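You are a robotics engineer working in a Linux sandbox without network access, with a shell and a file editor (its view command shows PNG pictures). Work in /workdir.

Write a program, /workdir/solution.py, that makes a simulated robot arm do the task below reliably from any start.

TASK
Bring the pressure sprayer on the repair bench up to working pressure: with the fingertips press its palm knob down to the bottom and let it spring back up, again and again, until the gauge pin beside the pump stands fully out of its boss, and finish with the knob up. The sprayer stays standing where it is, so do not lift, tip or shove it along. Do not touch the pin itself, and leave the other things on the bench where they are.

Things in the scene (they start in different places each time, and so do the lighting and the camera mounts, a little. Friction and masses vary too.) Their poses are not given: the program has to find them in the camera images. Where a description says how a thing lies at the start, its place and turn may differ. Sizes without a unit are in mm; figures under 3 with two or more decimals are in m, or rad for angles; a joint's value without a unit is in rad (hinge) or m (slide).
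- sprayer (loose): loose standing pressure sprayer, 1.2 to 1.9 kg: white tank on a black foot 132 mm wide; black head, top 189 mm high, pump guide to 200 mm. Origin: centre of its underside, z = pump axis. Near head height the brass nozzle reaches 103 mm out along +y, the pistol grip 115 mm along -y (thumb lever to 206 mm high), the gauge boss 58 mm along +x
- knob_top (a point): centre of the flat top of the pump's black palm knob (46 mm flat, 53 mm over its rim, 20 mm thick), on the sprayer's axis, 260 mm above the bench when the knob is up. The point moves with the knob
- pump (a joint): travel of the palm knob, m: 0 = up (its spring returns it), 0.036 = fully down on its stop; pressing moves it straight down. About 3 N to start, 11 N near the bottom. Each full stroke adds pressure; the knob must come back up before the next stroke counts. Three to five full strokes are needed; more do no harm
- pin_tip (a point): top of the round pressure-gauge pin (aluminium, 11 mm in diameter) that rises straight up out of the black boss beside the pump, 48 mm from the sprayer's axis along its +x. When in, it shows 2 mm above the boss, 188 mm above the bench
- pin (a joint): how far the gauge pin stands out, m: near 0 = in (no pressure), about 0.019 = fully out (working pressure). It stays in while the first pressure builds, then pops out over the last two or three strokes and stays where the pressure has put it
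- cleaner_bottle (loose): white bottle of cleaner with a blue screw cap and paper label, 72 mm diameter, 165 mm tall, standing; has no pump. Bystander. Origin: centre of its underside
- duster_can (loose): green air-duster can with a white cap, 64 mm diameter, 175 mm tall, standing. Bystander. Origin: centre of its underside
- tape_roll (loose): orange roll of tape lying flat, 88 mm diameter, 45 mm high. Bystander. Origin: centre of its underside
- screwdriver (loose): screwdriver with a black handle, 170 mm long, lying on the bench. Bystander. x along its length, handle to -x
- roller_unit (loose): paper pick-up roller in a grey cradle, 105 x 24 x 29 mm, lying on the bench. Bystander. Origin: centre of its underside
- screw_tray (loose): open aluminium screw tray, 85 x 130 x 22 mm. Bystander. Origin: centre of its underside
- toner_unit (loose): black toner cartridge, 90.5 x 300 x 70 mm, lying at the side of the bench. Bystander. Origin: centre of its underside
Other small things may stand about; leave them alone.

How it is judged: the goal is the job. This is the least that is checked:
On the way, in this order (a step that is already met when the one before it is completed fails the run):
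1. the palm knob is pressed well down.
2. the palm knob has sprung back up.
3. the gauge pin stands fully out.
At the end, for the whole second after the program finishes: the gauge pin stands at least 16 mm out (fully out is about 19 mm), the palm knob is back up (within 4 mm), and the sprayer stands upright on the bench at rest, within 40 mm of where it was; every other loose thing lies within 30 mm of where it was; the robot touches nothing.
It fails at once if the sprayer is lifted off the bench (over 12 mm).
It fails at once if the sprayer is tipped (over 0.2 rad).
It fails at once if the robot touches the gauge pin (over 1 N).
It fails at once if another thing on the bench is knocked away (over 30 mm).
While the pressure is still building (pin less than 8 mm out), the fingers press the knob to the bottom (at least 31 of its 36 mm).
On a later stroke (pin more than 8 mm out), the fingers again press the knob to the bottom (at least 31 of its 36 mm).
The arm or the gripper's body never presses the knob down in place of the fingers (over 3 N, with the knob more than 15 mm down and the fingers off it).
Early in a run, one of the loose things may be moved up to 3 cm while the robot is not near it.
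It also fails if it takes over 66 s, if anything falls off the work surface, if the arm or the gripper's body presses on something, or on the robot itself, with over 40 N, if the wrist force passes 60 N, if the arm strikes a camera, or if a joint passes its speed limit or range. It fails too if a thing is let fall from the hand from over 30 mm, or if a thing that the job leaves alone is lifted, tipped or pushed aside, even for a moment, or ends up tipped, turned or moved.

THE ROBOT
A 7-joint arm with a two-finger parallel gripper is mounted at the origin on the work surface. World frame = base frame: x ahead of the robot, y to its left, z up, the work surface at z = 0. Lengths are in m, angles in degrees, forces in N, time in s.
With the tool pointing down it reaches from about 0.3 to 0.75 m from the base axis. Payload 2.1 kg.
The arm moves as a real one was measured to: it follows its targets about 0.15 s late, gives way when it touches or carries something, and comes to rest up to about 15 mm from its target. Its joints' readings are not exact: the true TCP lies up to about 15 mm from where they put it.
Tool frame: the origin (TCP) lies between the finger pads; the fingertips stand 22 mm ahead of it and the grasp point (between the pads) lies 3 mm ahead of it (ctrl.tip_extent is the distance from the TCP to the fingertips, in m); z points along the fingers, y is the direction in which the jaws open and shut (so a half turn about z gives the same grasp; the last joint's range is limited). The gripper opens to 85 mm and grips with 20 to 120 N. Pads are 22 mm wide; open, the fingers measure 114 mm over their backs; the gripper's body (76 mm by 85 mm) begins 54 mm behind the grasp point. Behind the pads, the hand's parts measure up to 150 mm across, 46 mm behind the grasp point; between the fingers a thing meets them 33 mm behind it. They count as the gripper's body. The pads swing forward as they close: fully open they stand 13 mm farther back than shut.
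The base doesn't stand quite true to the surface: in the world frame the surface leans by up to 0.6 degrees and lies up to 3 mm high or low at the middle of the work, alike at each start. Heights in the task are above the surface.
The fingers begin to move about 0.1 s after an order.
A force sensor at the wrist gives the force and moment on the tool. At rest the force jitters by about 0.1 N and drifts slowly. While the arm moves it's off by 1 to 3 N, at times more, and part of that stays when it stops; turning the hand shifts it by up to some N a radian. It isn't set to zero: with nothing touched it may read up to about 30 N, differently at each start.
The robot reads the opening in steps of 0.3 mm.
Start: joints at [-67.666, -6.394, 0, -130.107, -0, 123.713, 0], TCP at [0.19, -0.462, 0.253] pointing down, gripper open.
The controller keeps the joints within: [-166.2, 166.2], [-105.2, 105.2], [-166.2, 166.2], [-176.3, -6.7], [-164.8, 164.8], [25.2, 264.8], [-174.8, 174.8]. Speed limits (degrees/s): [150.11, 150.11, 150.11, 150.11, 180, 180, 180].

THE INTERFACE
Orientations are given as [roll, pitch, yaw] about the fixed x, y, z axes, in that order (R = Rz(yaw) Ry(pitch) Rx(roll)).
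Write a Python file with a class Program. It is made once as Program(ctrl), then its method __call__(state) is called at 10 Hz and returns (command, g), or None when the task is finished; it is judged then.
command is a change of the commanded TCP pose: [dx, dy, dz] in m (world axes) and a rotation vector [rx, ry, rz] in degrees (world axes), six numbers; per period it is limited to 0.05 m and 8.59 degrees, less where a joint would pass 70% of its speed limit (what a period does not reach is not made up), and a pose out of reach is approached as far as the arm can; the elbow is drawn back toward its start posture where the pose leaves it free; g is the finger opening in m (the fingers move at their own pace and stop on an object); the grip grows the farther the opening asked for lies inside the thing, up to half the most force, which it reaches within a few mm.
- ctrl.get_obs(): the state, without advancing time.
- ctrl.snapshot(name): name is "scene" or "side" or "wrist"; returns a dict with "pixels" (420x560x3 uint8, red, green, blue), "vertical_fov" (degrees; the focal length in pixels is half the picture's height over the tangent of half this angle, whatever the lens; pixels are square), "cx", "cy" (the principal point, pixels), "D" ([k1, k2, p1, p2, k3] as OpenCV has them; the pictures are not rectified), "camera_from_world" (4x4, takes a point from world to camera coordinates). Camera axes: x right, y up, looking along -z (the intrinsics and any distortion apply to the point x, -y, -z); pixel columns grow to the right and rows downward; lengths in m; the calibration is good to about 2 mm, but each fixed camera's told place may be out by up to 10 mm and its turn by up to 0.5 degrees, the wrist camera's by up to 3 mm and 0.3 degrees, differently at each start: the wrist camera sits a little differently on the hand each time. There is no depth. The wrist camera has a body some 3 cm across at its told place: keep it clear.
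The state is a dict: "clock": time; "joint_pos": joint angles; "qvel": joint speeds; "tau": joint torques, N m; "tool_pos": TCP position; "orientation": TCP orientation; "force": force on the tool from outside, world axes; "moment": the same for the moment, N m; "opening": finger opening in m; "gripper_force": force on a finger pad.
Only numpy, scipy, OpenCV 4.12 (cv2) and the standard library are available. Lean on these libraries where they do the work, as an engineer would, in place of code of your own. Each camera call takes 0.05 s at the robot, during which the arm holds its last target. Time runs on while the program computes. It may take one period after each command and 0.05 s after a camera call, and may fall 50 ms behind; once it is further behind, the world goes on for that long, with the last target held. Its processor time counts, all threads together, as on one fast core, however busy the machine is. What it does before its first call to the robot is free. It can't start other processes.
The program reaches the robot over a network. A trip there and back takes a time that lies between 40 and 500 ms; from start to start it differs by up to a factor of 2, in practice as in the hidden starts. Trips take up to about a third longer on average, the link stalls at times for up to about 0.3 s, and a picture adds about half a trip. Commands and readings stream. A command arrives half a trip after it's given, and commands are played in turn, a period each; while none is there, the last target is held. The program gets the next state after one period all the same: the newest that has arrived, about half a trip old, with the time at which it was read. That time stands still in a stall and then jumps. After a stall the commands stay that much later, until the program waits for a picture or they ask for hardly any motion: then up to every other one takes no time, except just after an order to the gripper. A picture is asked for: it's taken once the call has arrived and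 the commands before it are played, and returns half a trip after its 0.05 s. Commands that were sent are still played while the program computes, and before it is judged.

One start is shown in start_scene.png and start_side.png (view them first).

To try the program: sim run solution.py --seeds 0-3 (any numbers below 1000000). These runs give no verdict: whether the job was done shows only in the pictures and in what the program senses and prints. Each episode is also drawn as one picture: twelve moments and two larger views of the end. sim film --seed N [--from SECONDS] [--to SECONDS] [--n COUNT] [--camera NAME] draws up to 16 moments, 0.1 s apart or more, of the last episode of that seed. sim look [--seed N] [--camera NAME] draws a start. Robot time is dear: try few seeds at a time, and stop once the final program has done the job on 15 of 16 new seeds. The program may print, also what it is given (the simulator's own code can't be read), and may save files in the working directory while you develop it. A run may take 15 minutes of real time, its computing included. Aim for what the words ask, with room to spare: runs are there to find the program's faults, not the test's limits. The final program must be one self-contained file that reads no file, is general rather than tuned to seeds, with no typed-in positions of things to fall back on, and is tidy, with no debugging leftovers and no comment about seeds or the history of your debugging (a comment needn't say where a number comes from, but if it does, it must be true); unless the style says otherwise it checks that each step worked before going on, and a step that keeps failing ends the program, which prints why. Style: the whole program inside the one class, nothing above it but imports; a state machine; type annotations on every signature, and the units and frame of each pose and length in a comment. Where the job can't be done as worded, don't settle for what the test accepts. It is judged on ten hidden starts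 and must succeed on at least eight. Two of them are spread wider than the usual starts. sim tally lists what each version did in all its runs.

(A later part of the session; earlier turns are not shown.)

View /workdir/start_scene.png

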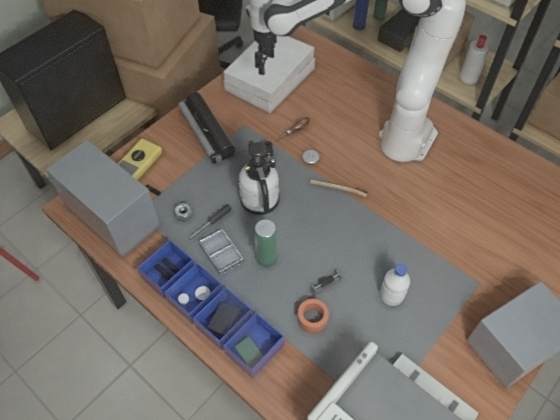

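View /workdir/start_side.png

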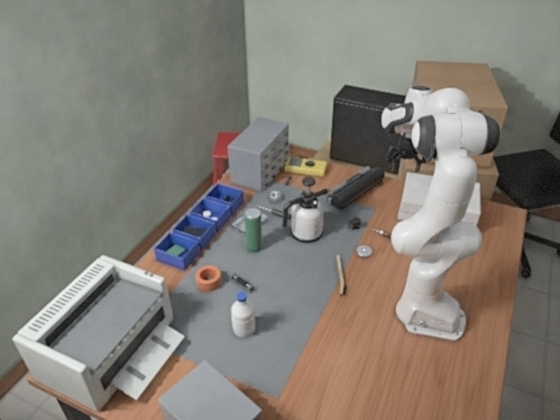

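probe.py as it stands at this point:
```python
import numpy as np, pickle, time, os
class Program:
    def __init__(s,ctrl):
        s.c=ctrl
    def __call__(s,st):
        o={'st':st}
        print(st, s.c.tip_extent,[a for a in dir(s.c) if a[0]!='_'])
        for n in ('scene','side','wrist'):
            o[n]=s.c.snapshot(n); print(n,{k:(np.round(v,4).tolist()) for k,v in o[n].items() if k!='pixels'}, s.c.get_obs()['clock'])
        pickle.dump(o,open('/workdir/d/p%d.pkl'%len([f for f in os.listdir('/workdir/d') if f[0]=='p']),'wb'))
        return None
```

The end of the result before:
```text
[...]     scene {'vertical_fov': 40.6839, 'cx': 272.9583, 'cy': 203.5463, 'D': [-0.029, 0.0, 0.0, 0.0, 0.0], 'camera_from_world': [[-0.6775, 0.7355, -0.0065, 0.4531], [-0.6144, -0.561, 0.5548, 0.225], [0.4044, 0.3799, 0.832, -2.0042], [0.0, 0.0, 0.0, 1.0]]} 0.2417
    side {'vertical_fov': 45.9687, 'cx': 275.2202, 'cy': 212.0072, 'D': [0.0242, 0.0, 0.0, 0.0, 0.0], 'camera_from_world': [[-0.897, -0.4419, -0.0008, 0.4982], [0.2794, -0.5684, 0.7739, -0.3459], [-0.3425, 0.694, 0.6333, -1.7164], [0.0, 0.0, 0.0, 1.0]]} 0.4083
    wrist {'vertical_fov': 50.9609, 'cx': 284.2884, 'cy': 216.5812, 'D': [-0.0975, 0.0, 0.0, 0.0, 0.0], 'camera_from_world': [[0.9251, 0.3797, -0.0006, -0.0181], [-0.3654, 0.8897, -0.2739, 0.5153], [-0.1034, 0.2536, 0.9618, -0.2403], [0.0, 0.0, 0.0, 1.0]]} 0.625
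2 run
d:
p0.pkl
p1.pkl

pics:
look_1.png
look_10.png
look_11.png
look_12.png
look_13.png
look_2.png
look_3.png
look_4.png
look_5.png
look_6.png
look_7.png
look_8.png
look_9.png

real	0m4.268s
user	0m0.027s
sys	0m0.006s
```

```bash
cd /workdir; cat > geo.py <<'E'
import numpy as np, cv2, pickle
def proj(s,P):
    T=np.array(s['camera_from_world']); P=np.asarray(P,float); c=(P@T[:3,:3].T+T[:3,3])*[1,-1,-1]
    f=210/np.tan(np.radians(s['vertical_fov'])/2); n=c[...,:2]/c[...,2:]; r2=(n**2).sum(-1,keepdims=True)
    return n*(1+s['D'][0]*r2)*f+[s['cx'],s['cy']]
def back(s,uv,z):
    T=np.array(s['camera_from_world']); f=210/np.tan(np.radians(s['vertical_fov'])/2)
    K=np.array([[f,0,s['cx']],[0,f,s['cy']],[0,0,1]])
    n=cv2.undistortPoints(np.array(uv,float).reshape(-1,1,2),K,np.array(s['D'],float)).reshape(-1,2)
    d=np.c_[n[:,0],-n[:,1],-np.ones(len(n))]@T[:3,:3]; o=-T[:3,:3].T@T[:3,3]
    return o+d*((z-o[2])/d[:,2:])
E
python3 -c "
from geo import *
rows=[]
for k,(a,b) in enumerate([((379,270),(222,261)),((294,207),(259,208))]):
    o=pickle.load(open(f'd/p{k}.pkl','rb')); p=back(o['scene'],a,.26)[0]; print(p,back(o['side'],b,.26))
    for n in ('scene','side'):
        s=o[n]; c=proj(s,[p[0],p[1],.13]).astype(int); im=cv2.resize(s['pixels'][c[1]-50:c[1]+50,c[0]-50:c[0]+50,::-1],None,fx=6,fy=6,interpolation=cv2.INTER_CUBIC)
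        rows.append(im)
cv2.imwrite('m1.png',np.vstack([np.hstack(rows[:2]),np.hstack(rows[2:])]))
print(back(o['scene'],[(245,118),(476,290),(400,385),(150,200)],0))
"
```

View /workdir/m1.png

```text
[0.59849961 0.30232688 0.26      ] [[0.59016496 0.30401624 0.26      ]]
[0.5925426  0.02925538 0.26      ] [[0.57945613 0.02576335 0.26      ]]
[[ 0.29179374 -0.44895512  0.        ]
 [ 0.3159441   0.51275916  0.        ]
 [ 0.69421058  0.50694007  0.        ]
 [ 0.75174275 -0.43216839  0.        ]]
```

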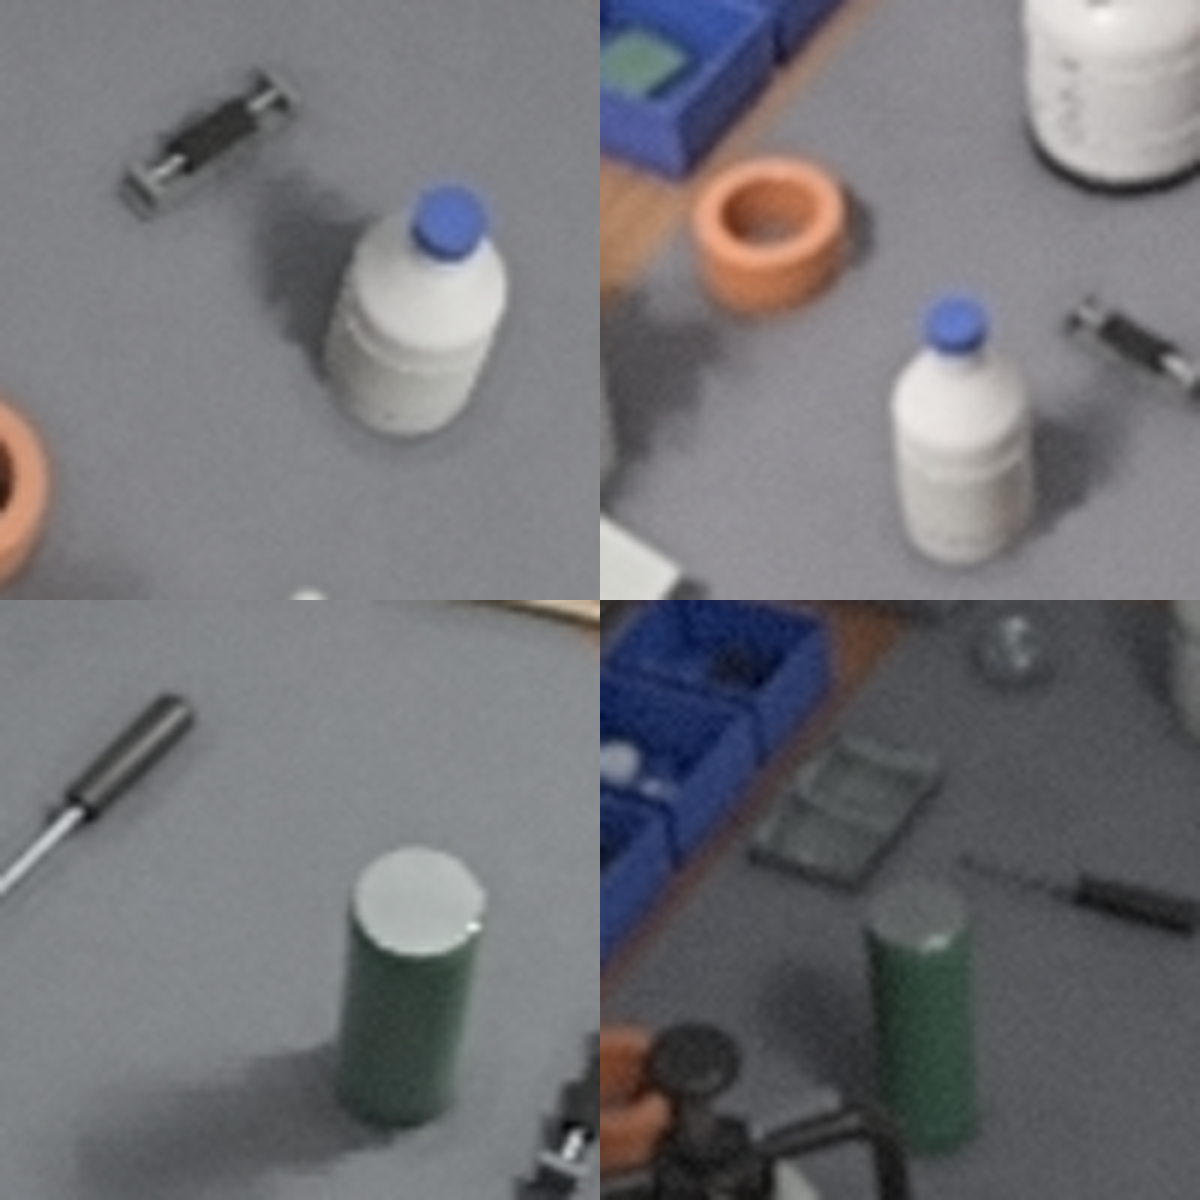

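```bash
cd /workdir; python3 -c "
from geo import *
rows=[]
for k,(a,b) in zip((1,0),[((379,270),(222,261)),((294,207),(259,208))]):
    o=pickle.load(open(f'd/p{k}.pkl','rb')); p=back(o['scene'],a,.26)[0]; print(p,back(o['side'],b,.26))
    for n in ('scene','side'):
        s=o[n]; c=proj(s,[p[0],p[1],.13]).astype(int); im=cv2.resize(s['pixels'][c[1]-50:c[1]+50,c[0]-50:c[0]+50,::-1],None,fx=6,fy=6,interpolation=cv2.INTER_CUBIC)
        a_=np.linspace(0,6.28,24)
        for r,z in ((.066,0),(.062,.02),(.062,.12),(.03,.16),(.0265,.255)):
            for q in proj(s,np.c_[p[0]+r*np.cos(a_),p[1]+r*np.sin(a_),z+0*a_]): cv2.circle(im,tuple(((q-c+50.5)*6).astype(int)),2,(0,0,255),-1)
        rows.append(im)
cv2.imwrite('m1.png',np.vstack([np.hstack(rows[:2]),np.hstack(rows[2:])]))
"
```

View /workdir/m1.png

```text
[0.59037739 0.30671817 0.26      ] [[0.56978658 0.30331992 0.26      ]]
[0.60052845 0.01713979 0.26      ] [[0.60909273 0.01998332 0.26      ]]
```

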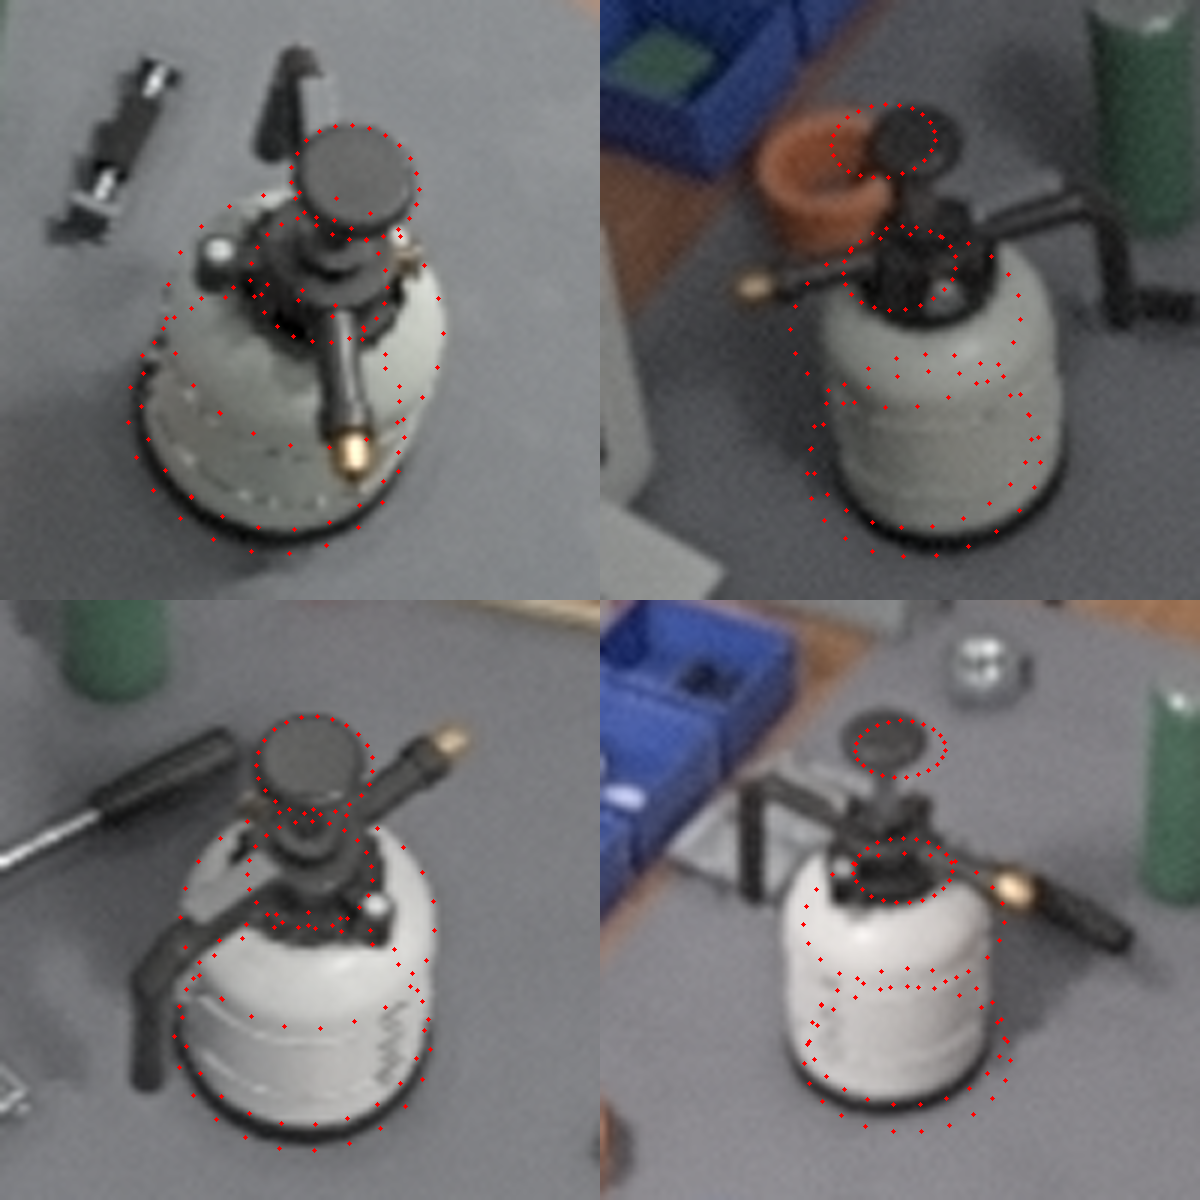

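```bash
cd /workdir; mkdir -p L; for s in $(seq 100 139); do for c in scene side; do f=$(sim look --seed $s --camera $c | awk '{print $2}'); mv $f L/${c}_$s.png; done; done
cat > coarse.py <<'E'
from geo import *
from scipy import ndimage
import time
def score(s,G):
    T=np.array(s['camera_from_world']); o=-T[:3,:3].T@T[:3,3]
    rgb=cv2.GaussianBlur(s['pixels'].astype(np.float32),(0,0),.7)
    im=np.log(rgb.min(2)+8)
    az=np.arctan2(o[1]-G[...,1],o[0]-G[...,0])[...,None]
    def ring(r,z,angs): return [(r,np.radians(a),z) for a in angs]
    front=range(-60,61,20)
    tank=ring(.06,.04,front)+ring(.06,.075,front)+ring(.06,.11,range(-75,76,25))+ring(.052,.132,range(-75,76,25))
    foot=ring(.065,.008,range(-70,71,10))
    head=ring(.03,.165,range(-60,61,30))+ring(.02,.189,range(0,360,60))+ring(0,.21,[0])
    knob=ring(.014,.257,range(0,360,60))+ring(0,.26,[0])
    mat=ring(.088,0,range(-80,81,20))
    out=[]
    for part in (tank,foot,head,knob,mat):
        r,a,z=np.array(part).T
        P=np.stack([G[...,:1]+r*np.cos(az+a),G[...,1:]+r*np.sin(az+a),z+0*az],-1)
        uv=proj(s,P).astype(np.float32).reshape(-1,len(r),2)
        out.append(cv2.remap(im,uv,None,cv2.INTER_LINEAR,borderMode=cv2.BORDER_REPLICATE))
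    v=np.hstack(out); w=np.concatenate([np.full(o_.shape[1],l) for o_,l in zip(out,(1,-.8,-1,-.6,.2))]); w-=w.mean(); w/=np.linalg.norm(w)
    v=v-v.mean(1,keepdims=True)
    return (v@w/np.sqrt((v**2).sum(1)+len(w)*.1**2)).reshape(G.shape[:2])
G=np.stack(np.meshgrid(np.arange(.25,.8,.005),np.arange(-.5,.5,.005),indexing='ij'),-1)
if __name__=='__main__':
  o=pickle.load(open('d/p0.pkl','rb')); tiles=[]
  for sd in range(100,140):
    M=[];t=time.time()
    for n in ('scene','side'):
        s=dict(o[n]); s['pixels']=cv2.imread(f'L/{n}_{sd}.png')[...,::-1]; M.append(score(s,G))
    S=sum(ndimage.maximum_filter(m,13) for m in M); i=np.unravel_index(S.argmax(),S.shape)
    far=np.linalg.norm(G-G[i],axis=2)>.12
    print(sd,G[i].round(2),'sum %.2f next %.2f'%(S.max(),S[far].max()),[(round(m[~far].max(),2),round(m[far].max(),2)) for m in M],round(time.time()-t,2))
    j=np.unravel_index(np.where(far,-1,M[0]).argmax(),S.shape); c=proj(o['scene'],[*G[j],.26]).astype(int); im=cv2.imread(f'L/scene_{sd}.png'); cv2.circle(im,tuple(c),2,(0,0,255),-1); tiles.append(im[c[1]-60:c[1]+100,c[0]-80:c[0]+80])
  cv2.imwrite('m1.png',np.vstack([np.hstack(tiles[k:k+8]) for k in range(0,40,8)]))
E
python3 coarse.py | sed 's/np.float64//g'
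```

View /workdir/m1.png

```text
100 [0.4  0.25] sum 1.59 next 1.05 [((0.76), (0.61)), ((0.83), (0.54))] 0.36
101 [ 0.54 -0.28] sum 1.31 next 1.19 [((0.53), (0.54)), ((0.82), (0.65))] 0.36
102 [0.6  0.18] sum 1.37 next 1.07 [((0.77), (0.6)), ((0.59), (0.62))] 0.33
103 [ 0.56 -0.21] sum 1.75 next 1.20 [((0.87), (0.72)), ((0.89), (0.61))] 0.36
104 [ 0.57 -0.05] sum 1.48 next 1.03 [((0.61), (0.58)), ((0.86), (0.57))] 0.38
105 [0.52 0.17] sum 1.73 next 1.12 [((0.93), (0.54)), ((0.8), (0.69))] 0.34
106 [ 0.54 -0.31] sum 1.79 next 1.02 [((0.91), (0.53)), ((0.88), (0.56))] 0.34
107 [ 0.52 -0.35] sum 1.69 next 1.02 [((0.85), (0.55)), ((0.85), (0.56))] 0.34
108 [0.42 0.27] sum 1.73 next 1.10 [((0.93), (0.56)), ((0.8), (0.68))] 0.33
109 [ 0.45 -0.16] sum 1.37 next 1.21 [((0.55), (0.68)), ((0.82), (0.61))] 0.31
110 [ 0.51 -0.22] sum 1.36 next 1.10 [((0.69), (0.57)), ((0.68), (0.59))] 0.31
111 [ 0.73 -0.21] sum 1.37 next 1.21 [((0.72), (0.57)), ((0.65), (0.84))] 0.33
112 [0.47 0.04] sum 1.71 next 1.16 [((0.89), (0.58)), ((0.82), (0.65))] 0.33
113 [ 0.58 -0.41] sum 1.63 next 1.05 [((0.8), (0.53)), ((0.83), (0.55))] 0.32
114 [0.62 0.17] sum 1.75 next 1.06 [((0.9), (0.6)), ((0.85), (0.6))] 0.34
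115 [0.49 0.14] sum 1.75 next 1.14 [((0.93), (0.53)), ((0.82), (0.69))] 0.34
116 [ 0.54 -0.31] sum 1.75 next 1.05 [((0.84), (0.56)), ((0.91), (0.58))] 0.33
117 [ 0.62 -0.04] sum 1.34 next 0.95 [((0.69), (0.56)), ((0.65), (0.59))] 0.33
118 [0.64 0.04] sum 1.67 next 1.05 [((0.76), (0.6)), ((0.9), (0.55))] 0.32
119 [0.56 0.24] sum 1.50 next 1.12 [((0.66), (0.54)), ((0.84), (0.59))] 0.32
120 [ 0.66 -0.06] sum 1.25 next 1.00 [((0.56), (0.64)), ((0.83), (0.56))] 0.36
121 [0.57 0.03] sum 1.64 next 1.18 [((0.92), (0.6)), ((0.72), (0.63))] 0.33
122 [ 0.53 -0.28] sum 1.71 next 1.05 [((0.85), (0.6)), ((0.86), (0.56))] 0.32
123 [0.48 0.28] sum 1.53 next 1.08 [((0.88), (0.57)), ((0.64), (0.55))] 0.34
124 [0.57 0.26] sum 1.57 next 1.15 [((0.79), (0.69)), ((0.77), (0.65))] 0.33
125 [0.55 0.34] sum 1.66 next 1.15 [((0.79), (0.58)), ((0.86), (0.69))] 0.35
126 [0.54 0.01] sum 1.60 next 1.22 [((0.89), (0.65)), ((0.71), (0.6))] 0.33
127 [ 0.59 -0.35] sum 1.77 next 1.01 [((0.9), (0.58)), ((0.87), (0.58))] 0.33
128 [ 0.48 -0.34] sum 1.69 next 1.18 [((0.82), (0.61)), ((0.88), (0.66))] 0.33
129 [0.57 0.24] sum 1.59 next 1.22 [((0.76), (0.54)), ((0.83), (0.69))] 0.34
130 [0.44 0.02] sum 1.65 next 1.13 [((0.75), (0.58)), ((0.9), (0.55))] 0.35
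131 [ 0.49 -0.21] sum 1.43 next 1.21 [((0.58), (0.59)), ((0.85), (0.61))] 0.35
132 [ 0.58 -0.26] sum 1.82 next 1.07 [((0.92), (0.51)), ((0.91), (0.57))] 0.34
133 [0.5  0.19] sum 1.62 next 1.09 [((0.84), (0.63)), ((0.79), (0.59))] 0.34
134 [ 0.69 -0.12] sum 1.43 next 1.06 [((0.78), (0.56)), ((0.65), (0.63))] 0.34
135 [0.51 0.33] sum 1.59 next 1.05 [((0.66), (0.52)), ((0.93), (0.62))] 0.35
136 [0.6  0.01] sum 1.46 next 1.23 [((0.77), (0.71)), ((0.68), (0.61))] 0.36
137 [0.63 0.03] sum 1.55 next 1.19 [((0.9), (0.53)), ((0.65), (0.66))] 0.36
138 [ 0.45 -0.21] sum 1.69 next 1.19 [((0.82), (0.53)), ((0.87), (0.71))] 0.34
139 [ 0.63 -0.09] sum 1.55 next 1.07 [((0.92), (0.64)), ((0.66), (0.66))] 0.34
```

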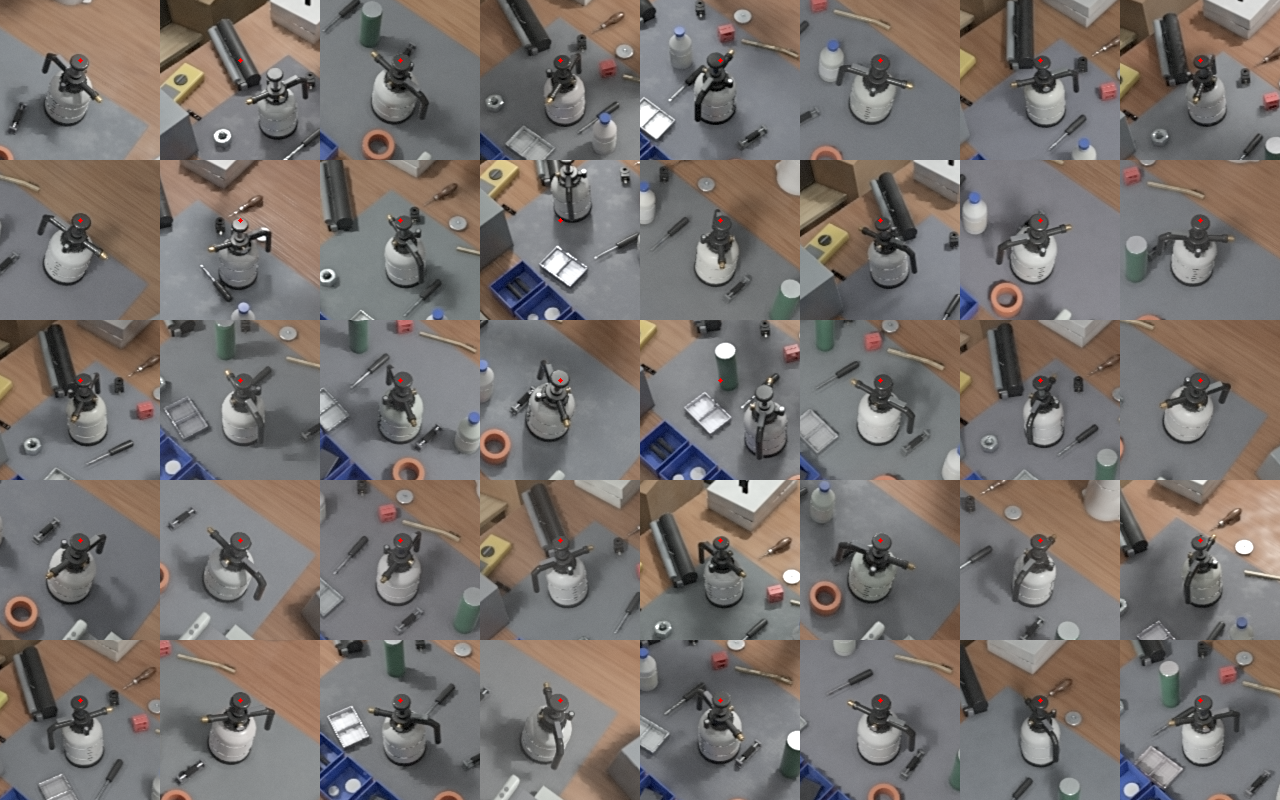

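```bash
cd /workdir; cat > probe.py <<'E'
import numpy as np, pickle, os, sys, cv2
from scipy.spatial.transform import Rotation as R
from scipy import ndimage
E
sed -n '2,5p' geo.py >> probe.py; sed -n '4,/^G=/p' coarse.py >> probe.py; cat >> probe.py <<'E'
class Program:
    def __init__(s,ctrl):
        s.c=ctrl; s.g=None; s.o={'log':[],'w':[]}
    def __call__(s,st):
        s.st=st
        if s.g is None:
            s.p=st['tool_pos'].copy(); s.r=R.from_euler('xyz',[180,0,st['orientation'][2]],degrees=True); s.g=s.run()
        s.o['log'].append((st,s.p.copy()))
        c=next(s.g,None)
        return None if c is None else (c,0.)
    def move(s,p,r,n):
        p0=s.p.copy(); rv=(r*s.r.inv()).as_rotvec(degrees=True); a=0
        for k in range(1,n+1):
            b=(1-np.cos(np.pi*k/n))/2; d=(np.array(p)-p0)*(b-a); s.p=s.p+d
            yield np.r_[d,rv*(b-a)]; a=b
        s.r=r
    def wait(s,n):
        for _ in range(n): yield np.zeros(6)
    def shot(s):
        yield from s.wait(6)
        w=s.c.snapshot('wrist'); s.o['w'].append((w,s.c.get_obs(),s.p.copy())); print(s.p.round(4),s.c.get_obs()['tool_pos'].round(4),s.c.get_obs()['orientation'].round(2),s.c.get_obs()['force'].round(1))
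    def run(s):
        M=[]
        for n in ('scene','side'):
            s.o[n]=s.c.snapshot(n); M.append(score(s.o[n],G))
        S=sum(ndimage.maximum_filter(m,7) for m in M); S=ndimage.uniform_filter(S,3); xy=G[np.unravel_index(S.argmax(),S.shape)]; print(xy,S.max())
        yaw=np.degrees(np.arctan2(xy[1],xy[0])); r=R.from_euler('xyz',[180,0,yaw],degrees=True)
        yield from s.move(s.p+[0,0,.15],s.r,8)
        yield from s.move([*xy,.42],r,30)
        yield from s.shot()
        yield from s.move([*xy,.33],r,8)
        yield from s.shot()
        u=xy/np.linalg.norm(xy)
        yield from s.move([*(xy-.07*u),.31],r*R.from_euler('y',25,degrees=True),12)
        yield from s.shot()
        tag='%d_%d'%(xy[0]*1000,xy[1]*1000); print(tag)
        pickle.dump(s.o,open(f'/workdir/d/e{tag}.pkl','wb'))
E
sim run probe.py --seeds 1,111,2
```

```text
seed 1: ran (10.39 s, 0.25 s of it while the program computed)
  peaks (forces smoothed over 0.04 s; joint_speed as a share of its limit): {'wrist_N': 1.97, 'joint_speed': 0.42}
  printed:
    [0.585 0.295] 1.5191192695637588
    [0.585 0.295 0.42 ] [0.5902 0.2962 0.4172] [179.45  -1.05  26.01] [ 0.7 -2.5 -1.8]
    [0.585 0.295 0.33 ] [0.588  0.2954 0.3288] [179.52   1.18  26.12] [ 1.2 -2.5 -2.1]
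    [0.5225 0.2635 0.31  ] [0.5243 0.263  0.3083] [179.61 -23.7   26.23] [ 0.6 -2.9 -1.7]
    585_295
seed 111: ran (10.47 s, 0.32 s of it while the program computed)
  peaks (forces smoothed over 0.04 s; joint_speed as a share of its limit): {'wrist_N': 5.35, 'joint_speed': 0.52}
  printed:
    [ 0.73  -0.205] 1.3294907803983993
    [ 0.73  -0.205  0.42 ] [ 0.7044 -0.2048  0.4075] [179.98  -1.53 -17.3 ] [ 2.7 -2.7  0.3]
    [ 0.73  -0.205  0.33 ] [ 0.704  -0.2045  0.3167] [179.58  -0.25 -16.89] [ 2.9 -2.6  0.3]
    [ 0.6626 -0.1861  0.31  ] [ 0.6359 -0.1855  0.2958] [179.99 -24.91 -17.03] [ 3.  -2.9  0.8]
    730_-204
seed 2: ran (10.34 s, 0.23 s of it while the program computed)
  peaks (forces smoothed over 0.04 s; joint_speed as a share of its limit): {'wrist_N': 1.97, 'joint_speed': 0.38}
  printed:
    [0.605 0.005] 1.7559689802161262
    [0.605 0.005 0.42 ] [0.608  0.0053 0.4183] [-179.69   -1.16    0.71] [-0.4 -1.2 -6.9]
    [0.605 0.005 0.33 ] [0.606  0.0036 0.3283] [179.66   1.25   0.55] [-0.3 -1.3 -6.8]
    [0.535  0.0044 0.31  ] [0.5358 0.0027 0.3086] [ 1.7955e+02 -2.3650e+01 -9.0000e-02] [-0.3 -1.3 -6.8]
    605_5
seed 1 drawn, picture: /workdir/pics/film_5_1.png
seed 2 drawn, picture: /workdir/pics/film_5_2.png
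seed 111 drawn, picture: /workdir/pics/film_5_111.png
3 run
```

```bash
cd /workdir; python3 -c "
from geo import *
import glob
rows=[np.hstack([w[0]['pixels'][...,::-1] for w in pickle.load(open(f,'rb'))['w']]) for f in sorted(glob.glob('d/e*'))]
cv2.imwrite('m1.png',np.vstack(rows))"
```

View /workdir/m1.png

View /workdir/pics/film_5_1.png

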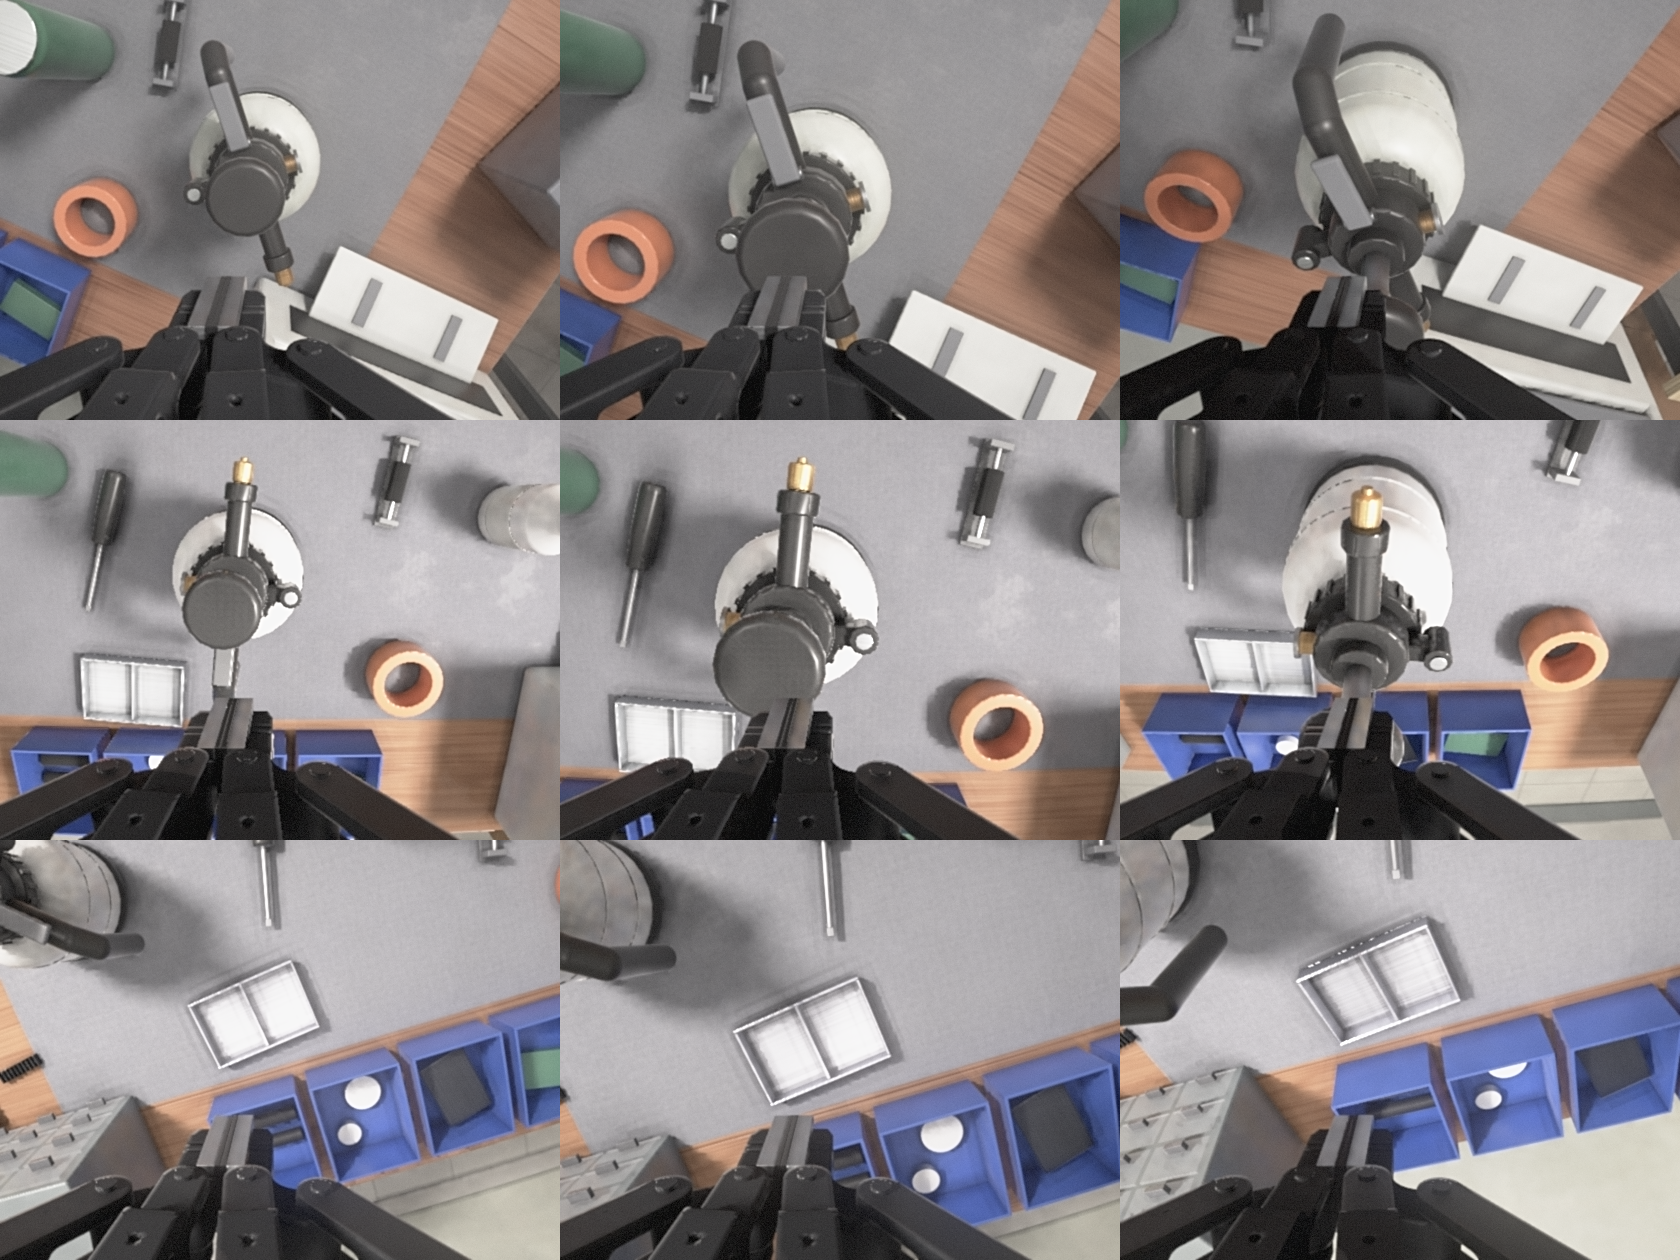

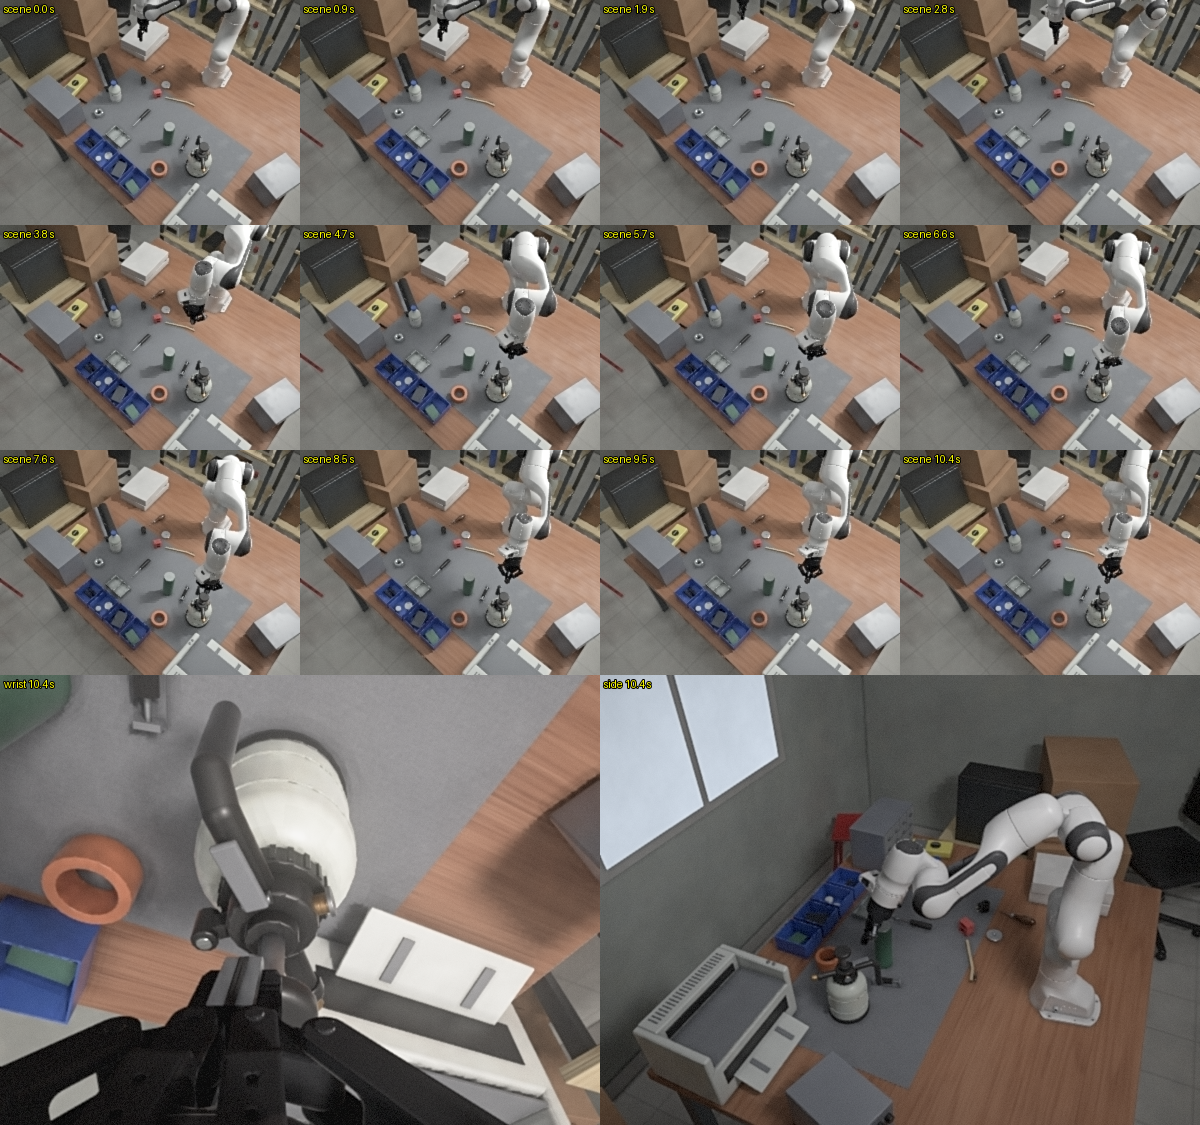

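```bash
cd /workdir; cat > fine.py <<'E'
from geo import *
from scipy import ndimage, optimize
def grads(s):
    g=np.log(cv2.GaussianBlur(s['pixels'].astype(np.float32).mean(2),(0,0),.8)+15)
    return g
def samp(im,uv):
    return ndimage.map_coordinates(im,[uv[...,1],uv[...,0]],order=1,mode='nearest')
A=np.linspace(0,2*np.pi,48,endpoint=False); U=np.c_[np.cos(A),np.sin(A),0*A]
def edge(s,g,C,r,w):
    return samp(g,proj(s,C[...,None,:]+U*(r+w)))-samp(g,proj(s,C[...,None,:]+U*(r-w)))
def knob(s,xy):
    g=grads(s); d=np.arange(-.06,.0601,.001); C=np.stack(np.meshgrid(xy[0]+d,xy[1]+d,[.255],indexing='ij'),-1).reshape(-1,3)
    S=np.minimum(np.abs(edge(s,g,C,.0265,.0012)),.25).mean(-1); c=C[S.argmax()]
    return c,S.max(),S[np.linalg.norm(C-c,axis=1)>.008].max()
def rect(s,c,z,half=.13,n=520):
    d=np.linspace(-half,half,n); X,Y=np.meshgrid(d,-d); uv=proj(s,np.stack([c[0]+X,c[1]+Y,z+0*X],-1)).astype(np.float32)
    return cv2.remap(s['pixels'][...,::-1].copy(),uv,None,cv2.INTER_CUBIC)
if __name__=='__main__':
    rows=[]
    for f in ('d/e585_295.pkl','d/e605_5.pkl'):
        o=pickle.load(open(f,'rb')); t=[]
        for w,st,p in o['w'][:2]:
            c,a,b=knob(w,o['w'][0][2]); print(c,a,b)
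            t.append(rect(w,c,.255,.04))
            cv2.circle(t[-1],(260,260),int(26.5*6.5),(0,0,255),1)
        t.append(rect(o['w'][0][0],c,.18)); cv2.circle(t[-1],(260,260),96,(0,0,255),1)
        rows.append(np.hstack(t))
    cv2.imwrite('m1.png',np.vstack(rows))
E
python3 fine.py
```

View /workdir/m1.png

```text
[0.596 0.287 0.255] 0.17549014 0.1329254
[0.592 0.291 0.255] 0.17501885 0.15353926
[ 0.606 -0.017  0.255] 0.22442527 0.14521386
[ 0.607 -0.014  0.255] 0.21314013 0.15974674
```

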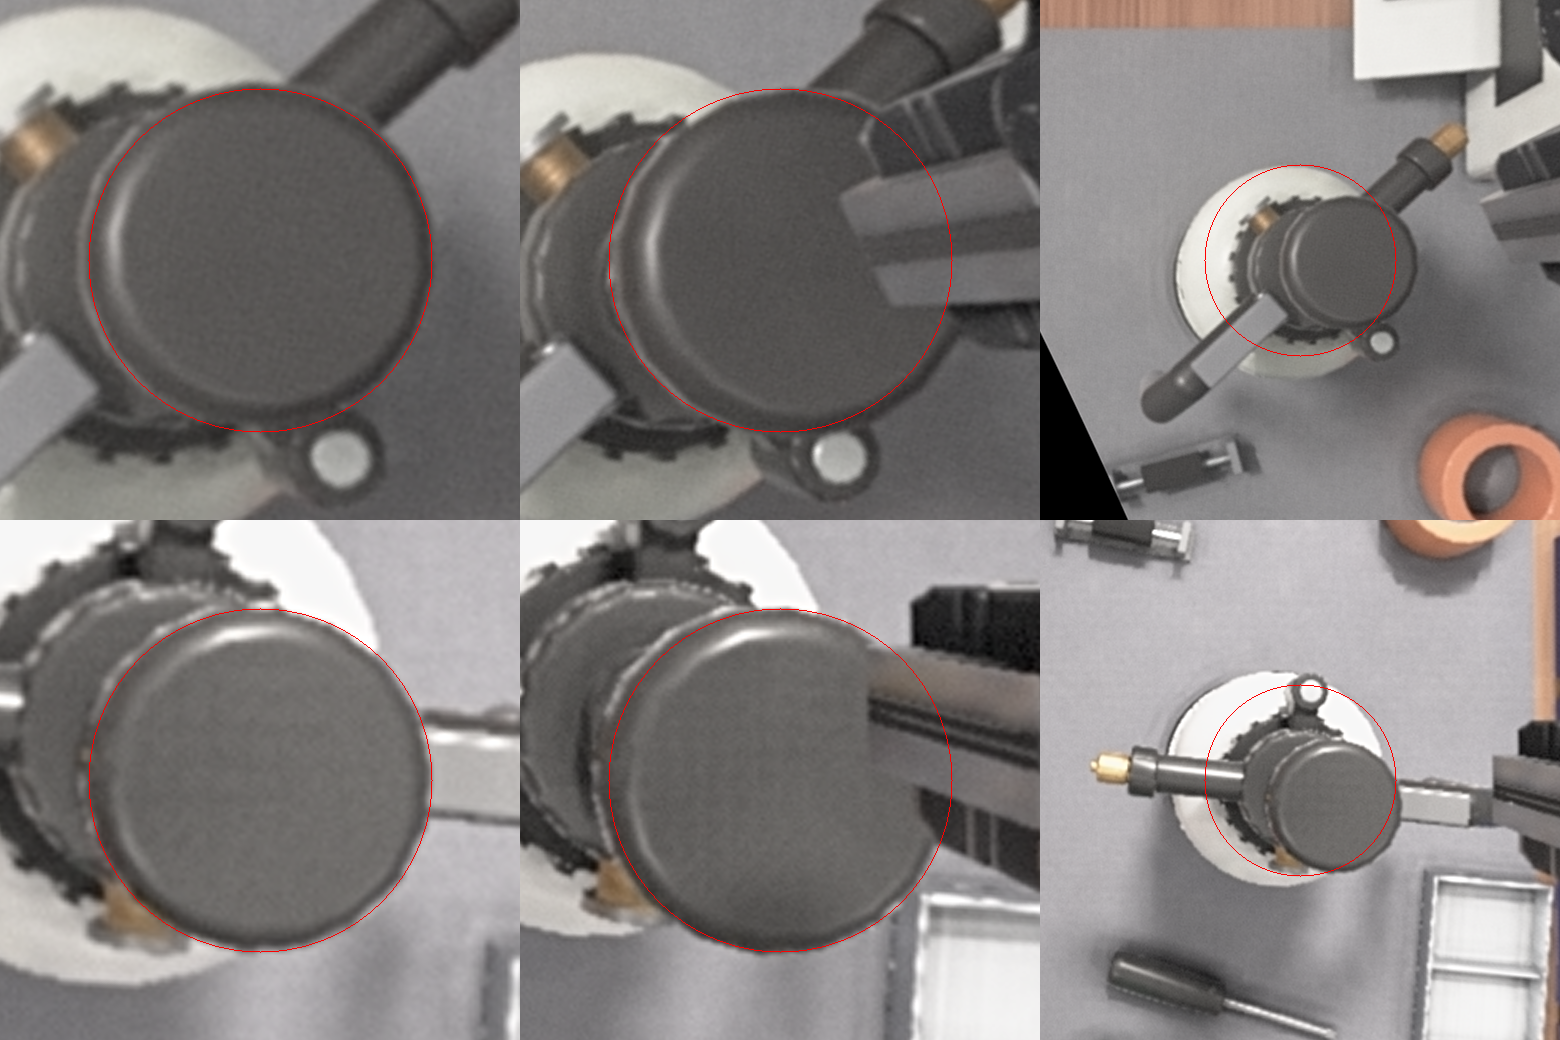

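```bash
cd /workdir; for s in $(seq 140 179); do for c in scene side; do f=$(sim look --seed $s --camera $c | awk '{print $2}'); mv $f L/${c}_$s.png; done; done
cat > coarse.py <<'E'
from geo import *
from scipy import ndimage
import time
def score(s,G):
    T=np.array(s['camera_from_world']); o=-T[:3,:3].T@T[:3,3]
    rgb=s['pixels'].astype(np.float32)
    im=np.log(cv2.GaussianBlur(rgb.min(2),(0,0),.6)+8)
    hi=np.log(cv2.GaussianBlur(rgb.max(2),(0,0),.6)+8)
    az=np.arctan2(o[1]-G[...,1],o[0]-G[...,0])[...,None]+np.radians(np.linspace(-65,65,9))
    def arc(im,r,z):
        P=np.stack([G[...,:1]+r*np.cos(az),G[...,1:]+r*np.sin(az),z+0*az],-1)
        uv=proj(s,P).astype(np.float32).reshape(-1,9,2)
        return cv2.remap(im,uv,None,cv2.INTER_LINEAR,borderMode=cv2.BORDER_REPLICATE)
    foot=arc(hi,.065,.008); low=arc(im,.061,.035); mid=arc(im,.061,.075); sh=arc(im,.055,.125); col=arc(hi,.034,.158)
    f=lambda d,c:np.clip(d/c,-1,1).mean(1)
    a=f(low-foot,.8); b=f(sh-col,.8); c=f(mid-(foot+col)/2,.8); e=f(arc(hi,.082,0)-foot,.5)
    S=(np.minimum(np.minimum(a,b),c)*2+a+b+c+e)/6
    return S.reshape(G.shape[:2])
G=np.stack(np.meshgrid(np.arange(.25,.8,.005),np.arange(-.5,.5,.005),indexing='ij'),-1)
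if __name__=='__main__':
  o=pickle.load(open('d/p0.pkl','rb')); tiles=[]
  for sd in range(100,180):
    M=[];t=time.time()
    for n in ('scene','side'):
        s=dict(o[n]); s['pixels']=cv2.imread(f'L/{n}_{sd}.png')[...,::-1]; M.append(score(s,G))
    S=sum(ndimage.maximum_filter(m,15) for m in M); i=np.unravel_index(S.argmax(),S.shape)
    far=np.linalg.norm(G-G[i],axis=2)>.12
    if S.max()-S[far].max()<.6: print(sd,G[i].round(2),'sum %.2f next %.2f'%(S.max(),S[far].max()),['%.2f/%.2f'%(m[~far].max(),m[far].max()) for m in M],round(time.time()-t,2))
    j=np.unravel_index(np.where(far,-1,M[0]).argmax(),S.shape); c=proj(o['scene'],[*G[j],.26]).astype(int); im=cv2.imread(f'L/scene_{sd}.png'); cv2.circle(im,tuple(c),2,(0,0,255),-1); tiles.append(im[c[1]-40:c[1]+80,c[0]-60:c[0]+60])
  cv2.imwrite('m1.png',np.vstack([np.hstack(tiles[k:k+10]) for k in range(0,80,10)]))
E
python3 coarse.py
```

View /workdir/m1.png

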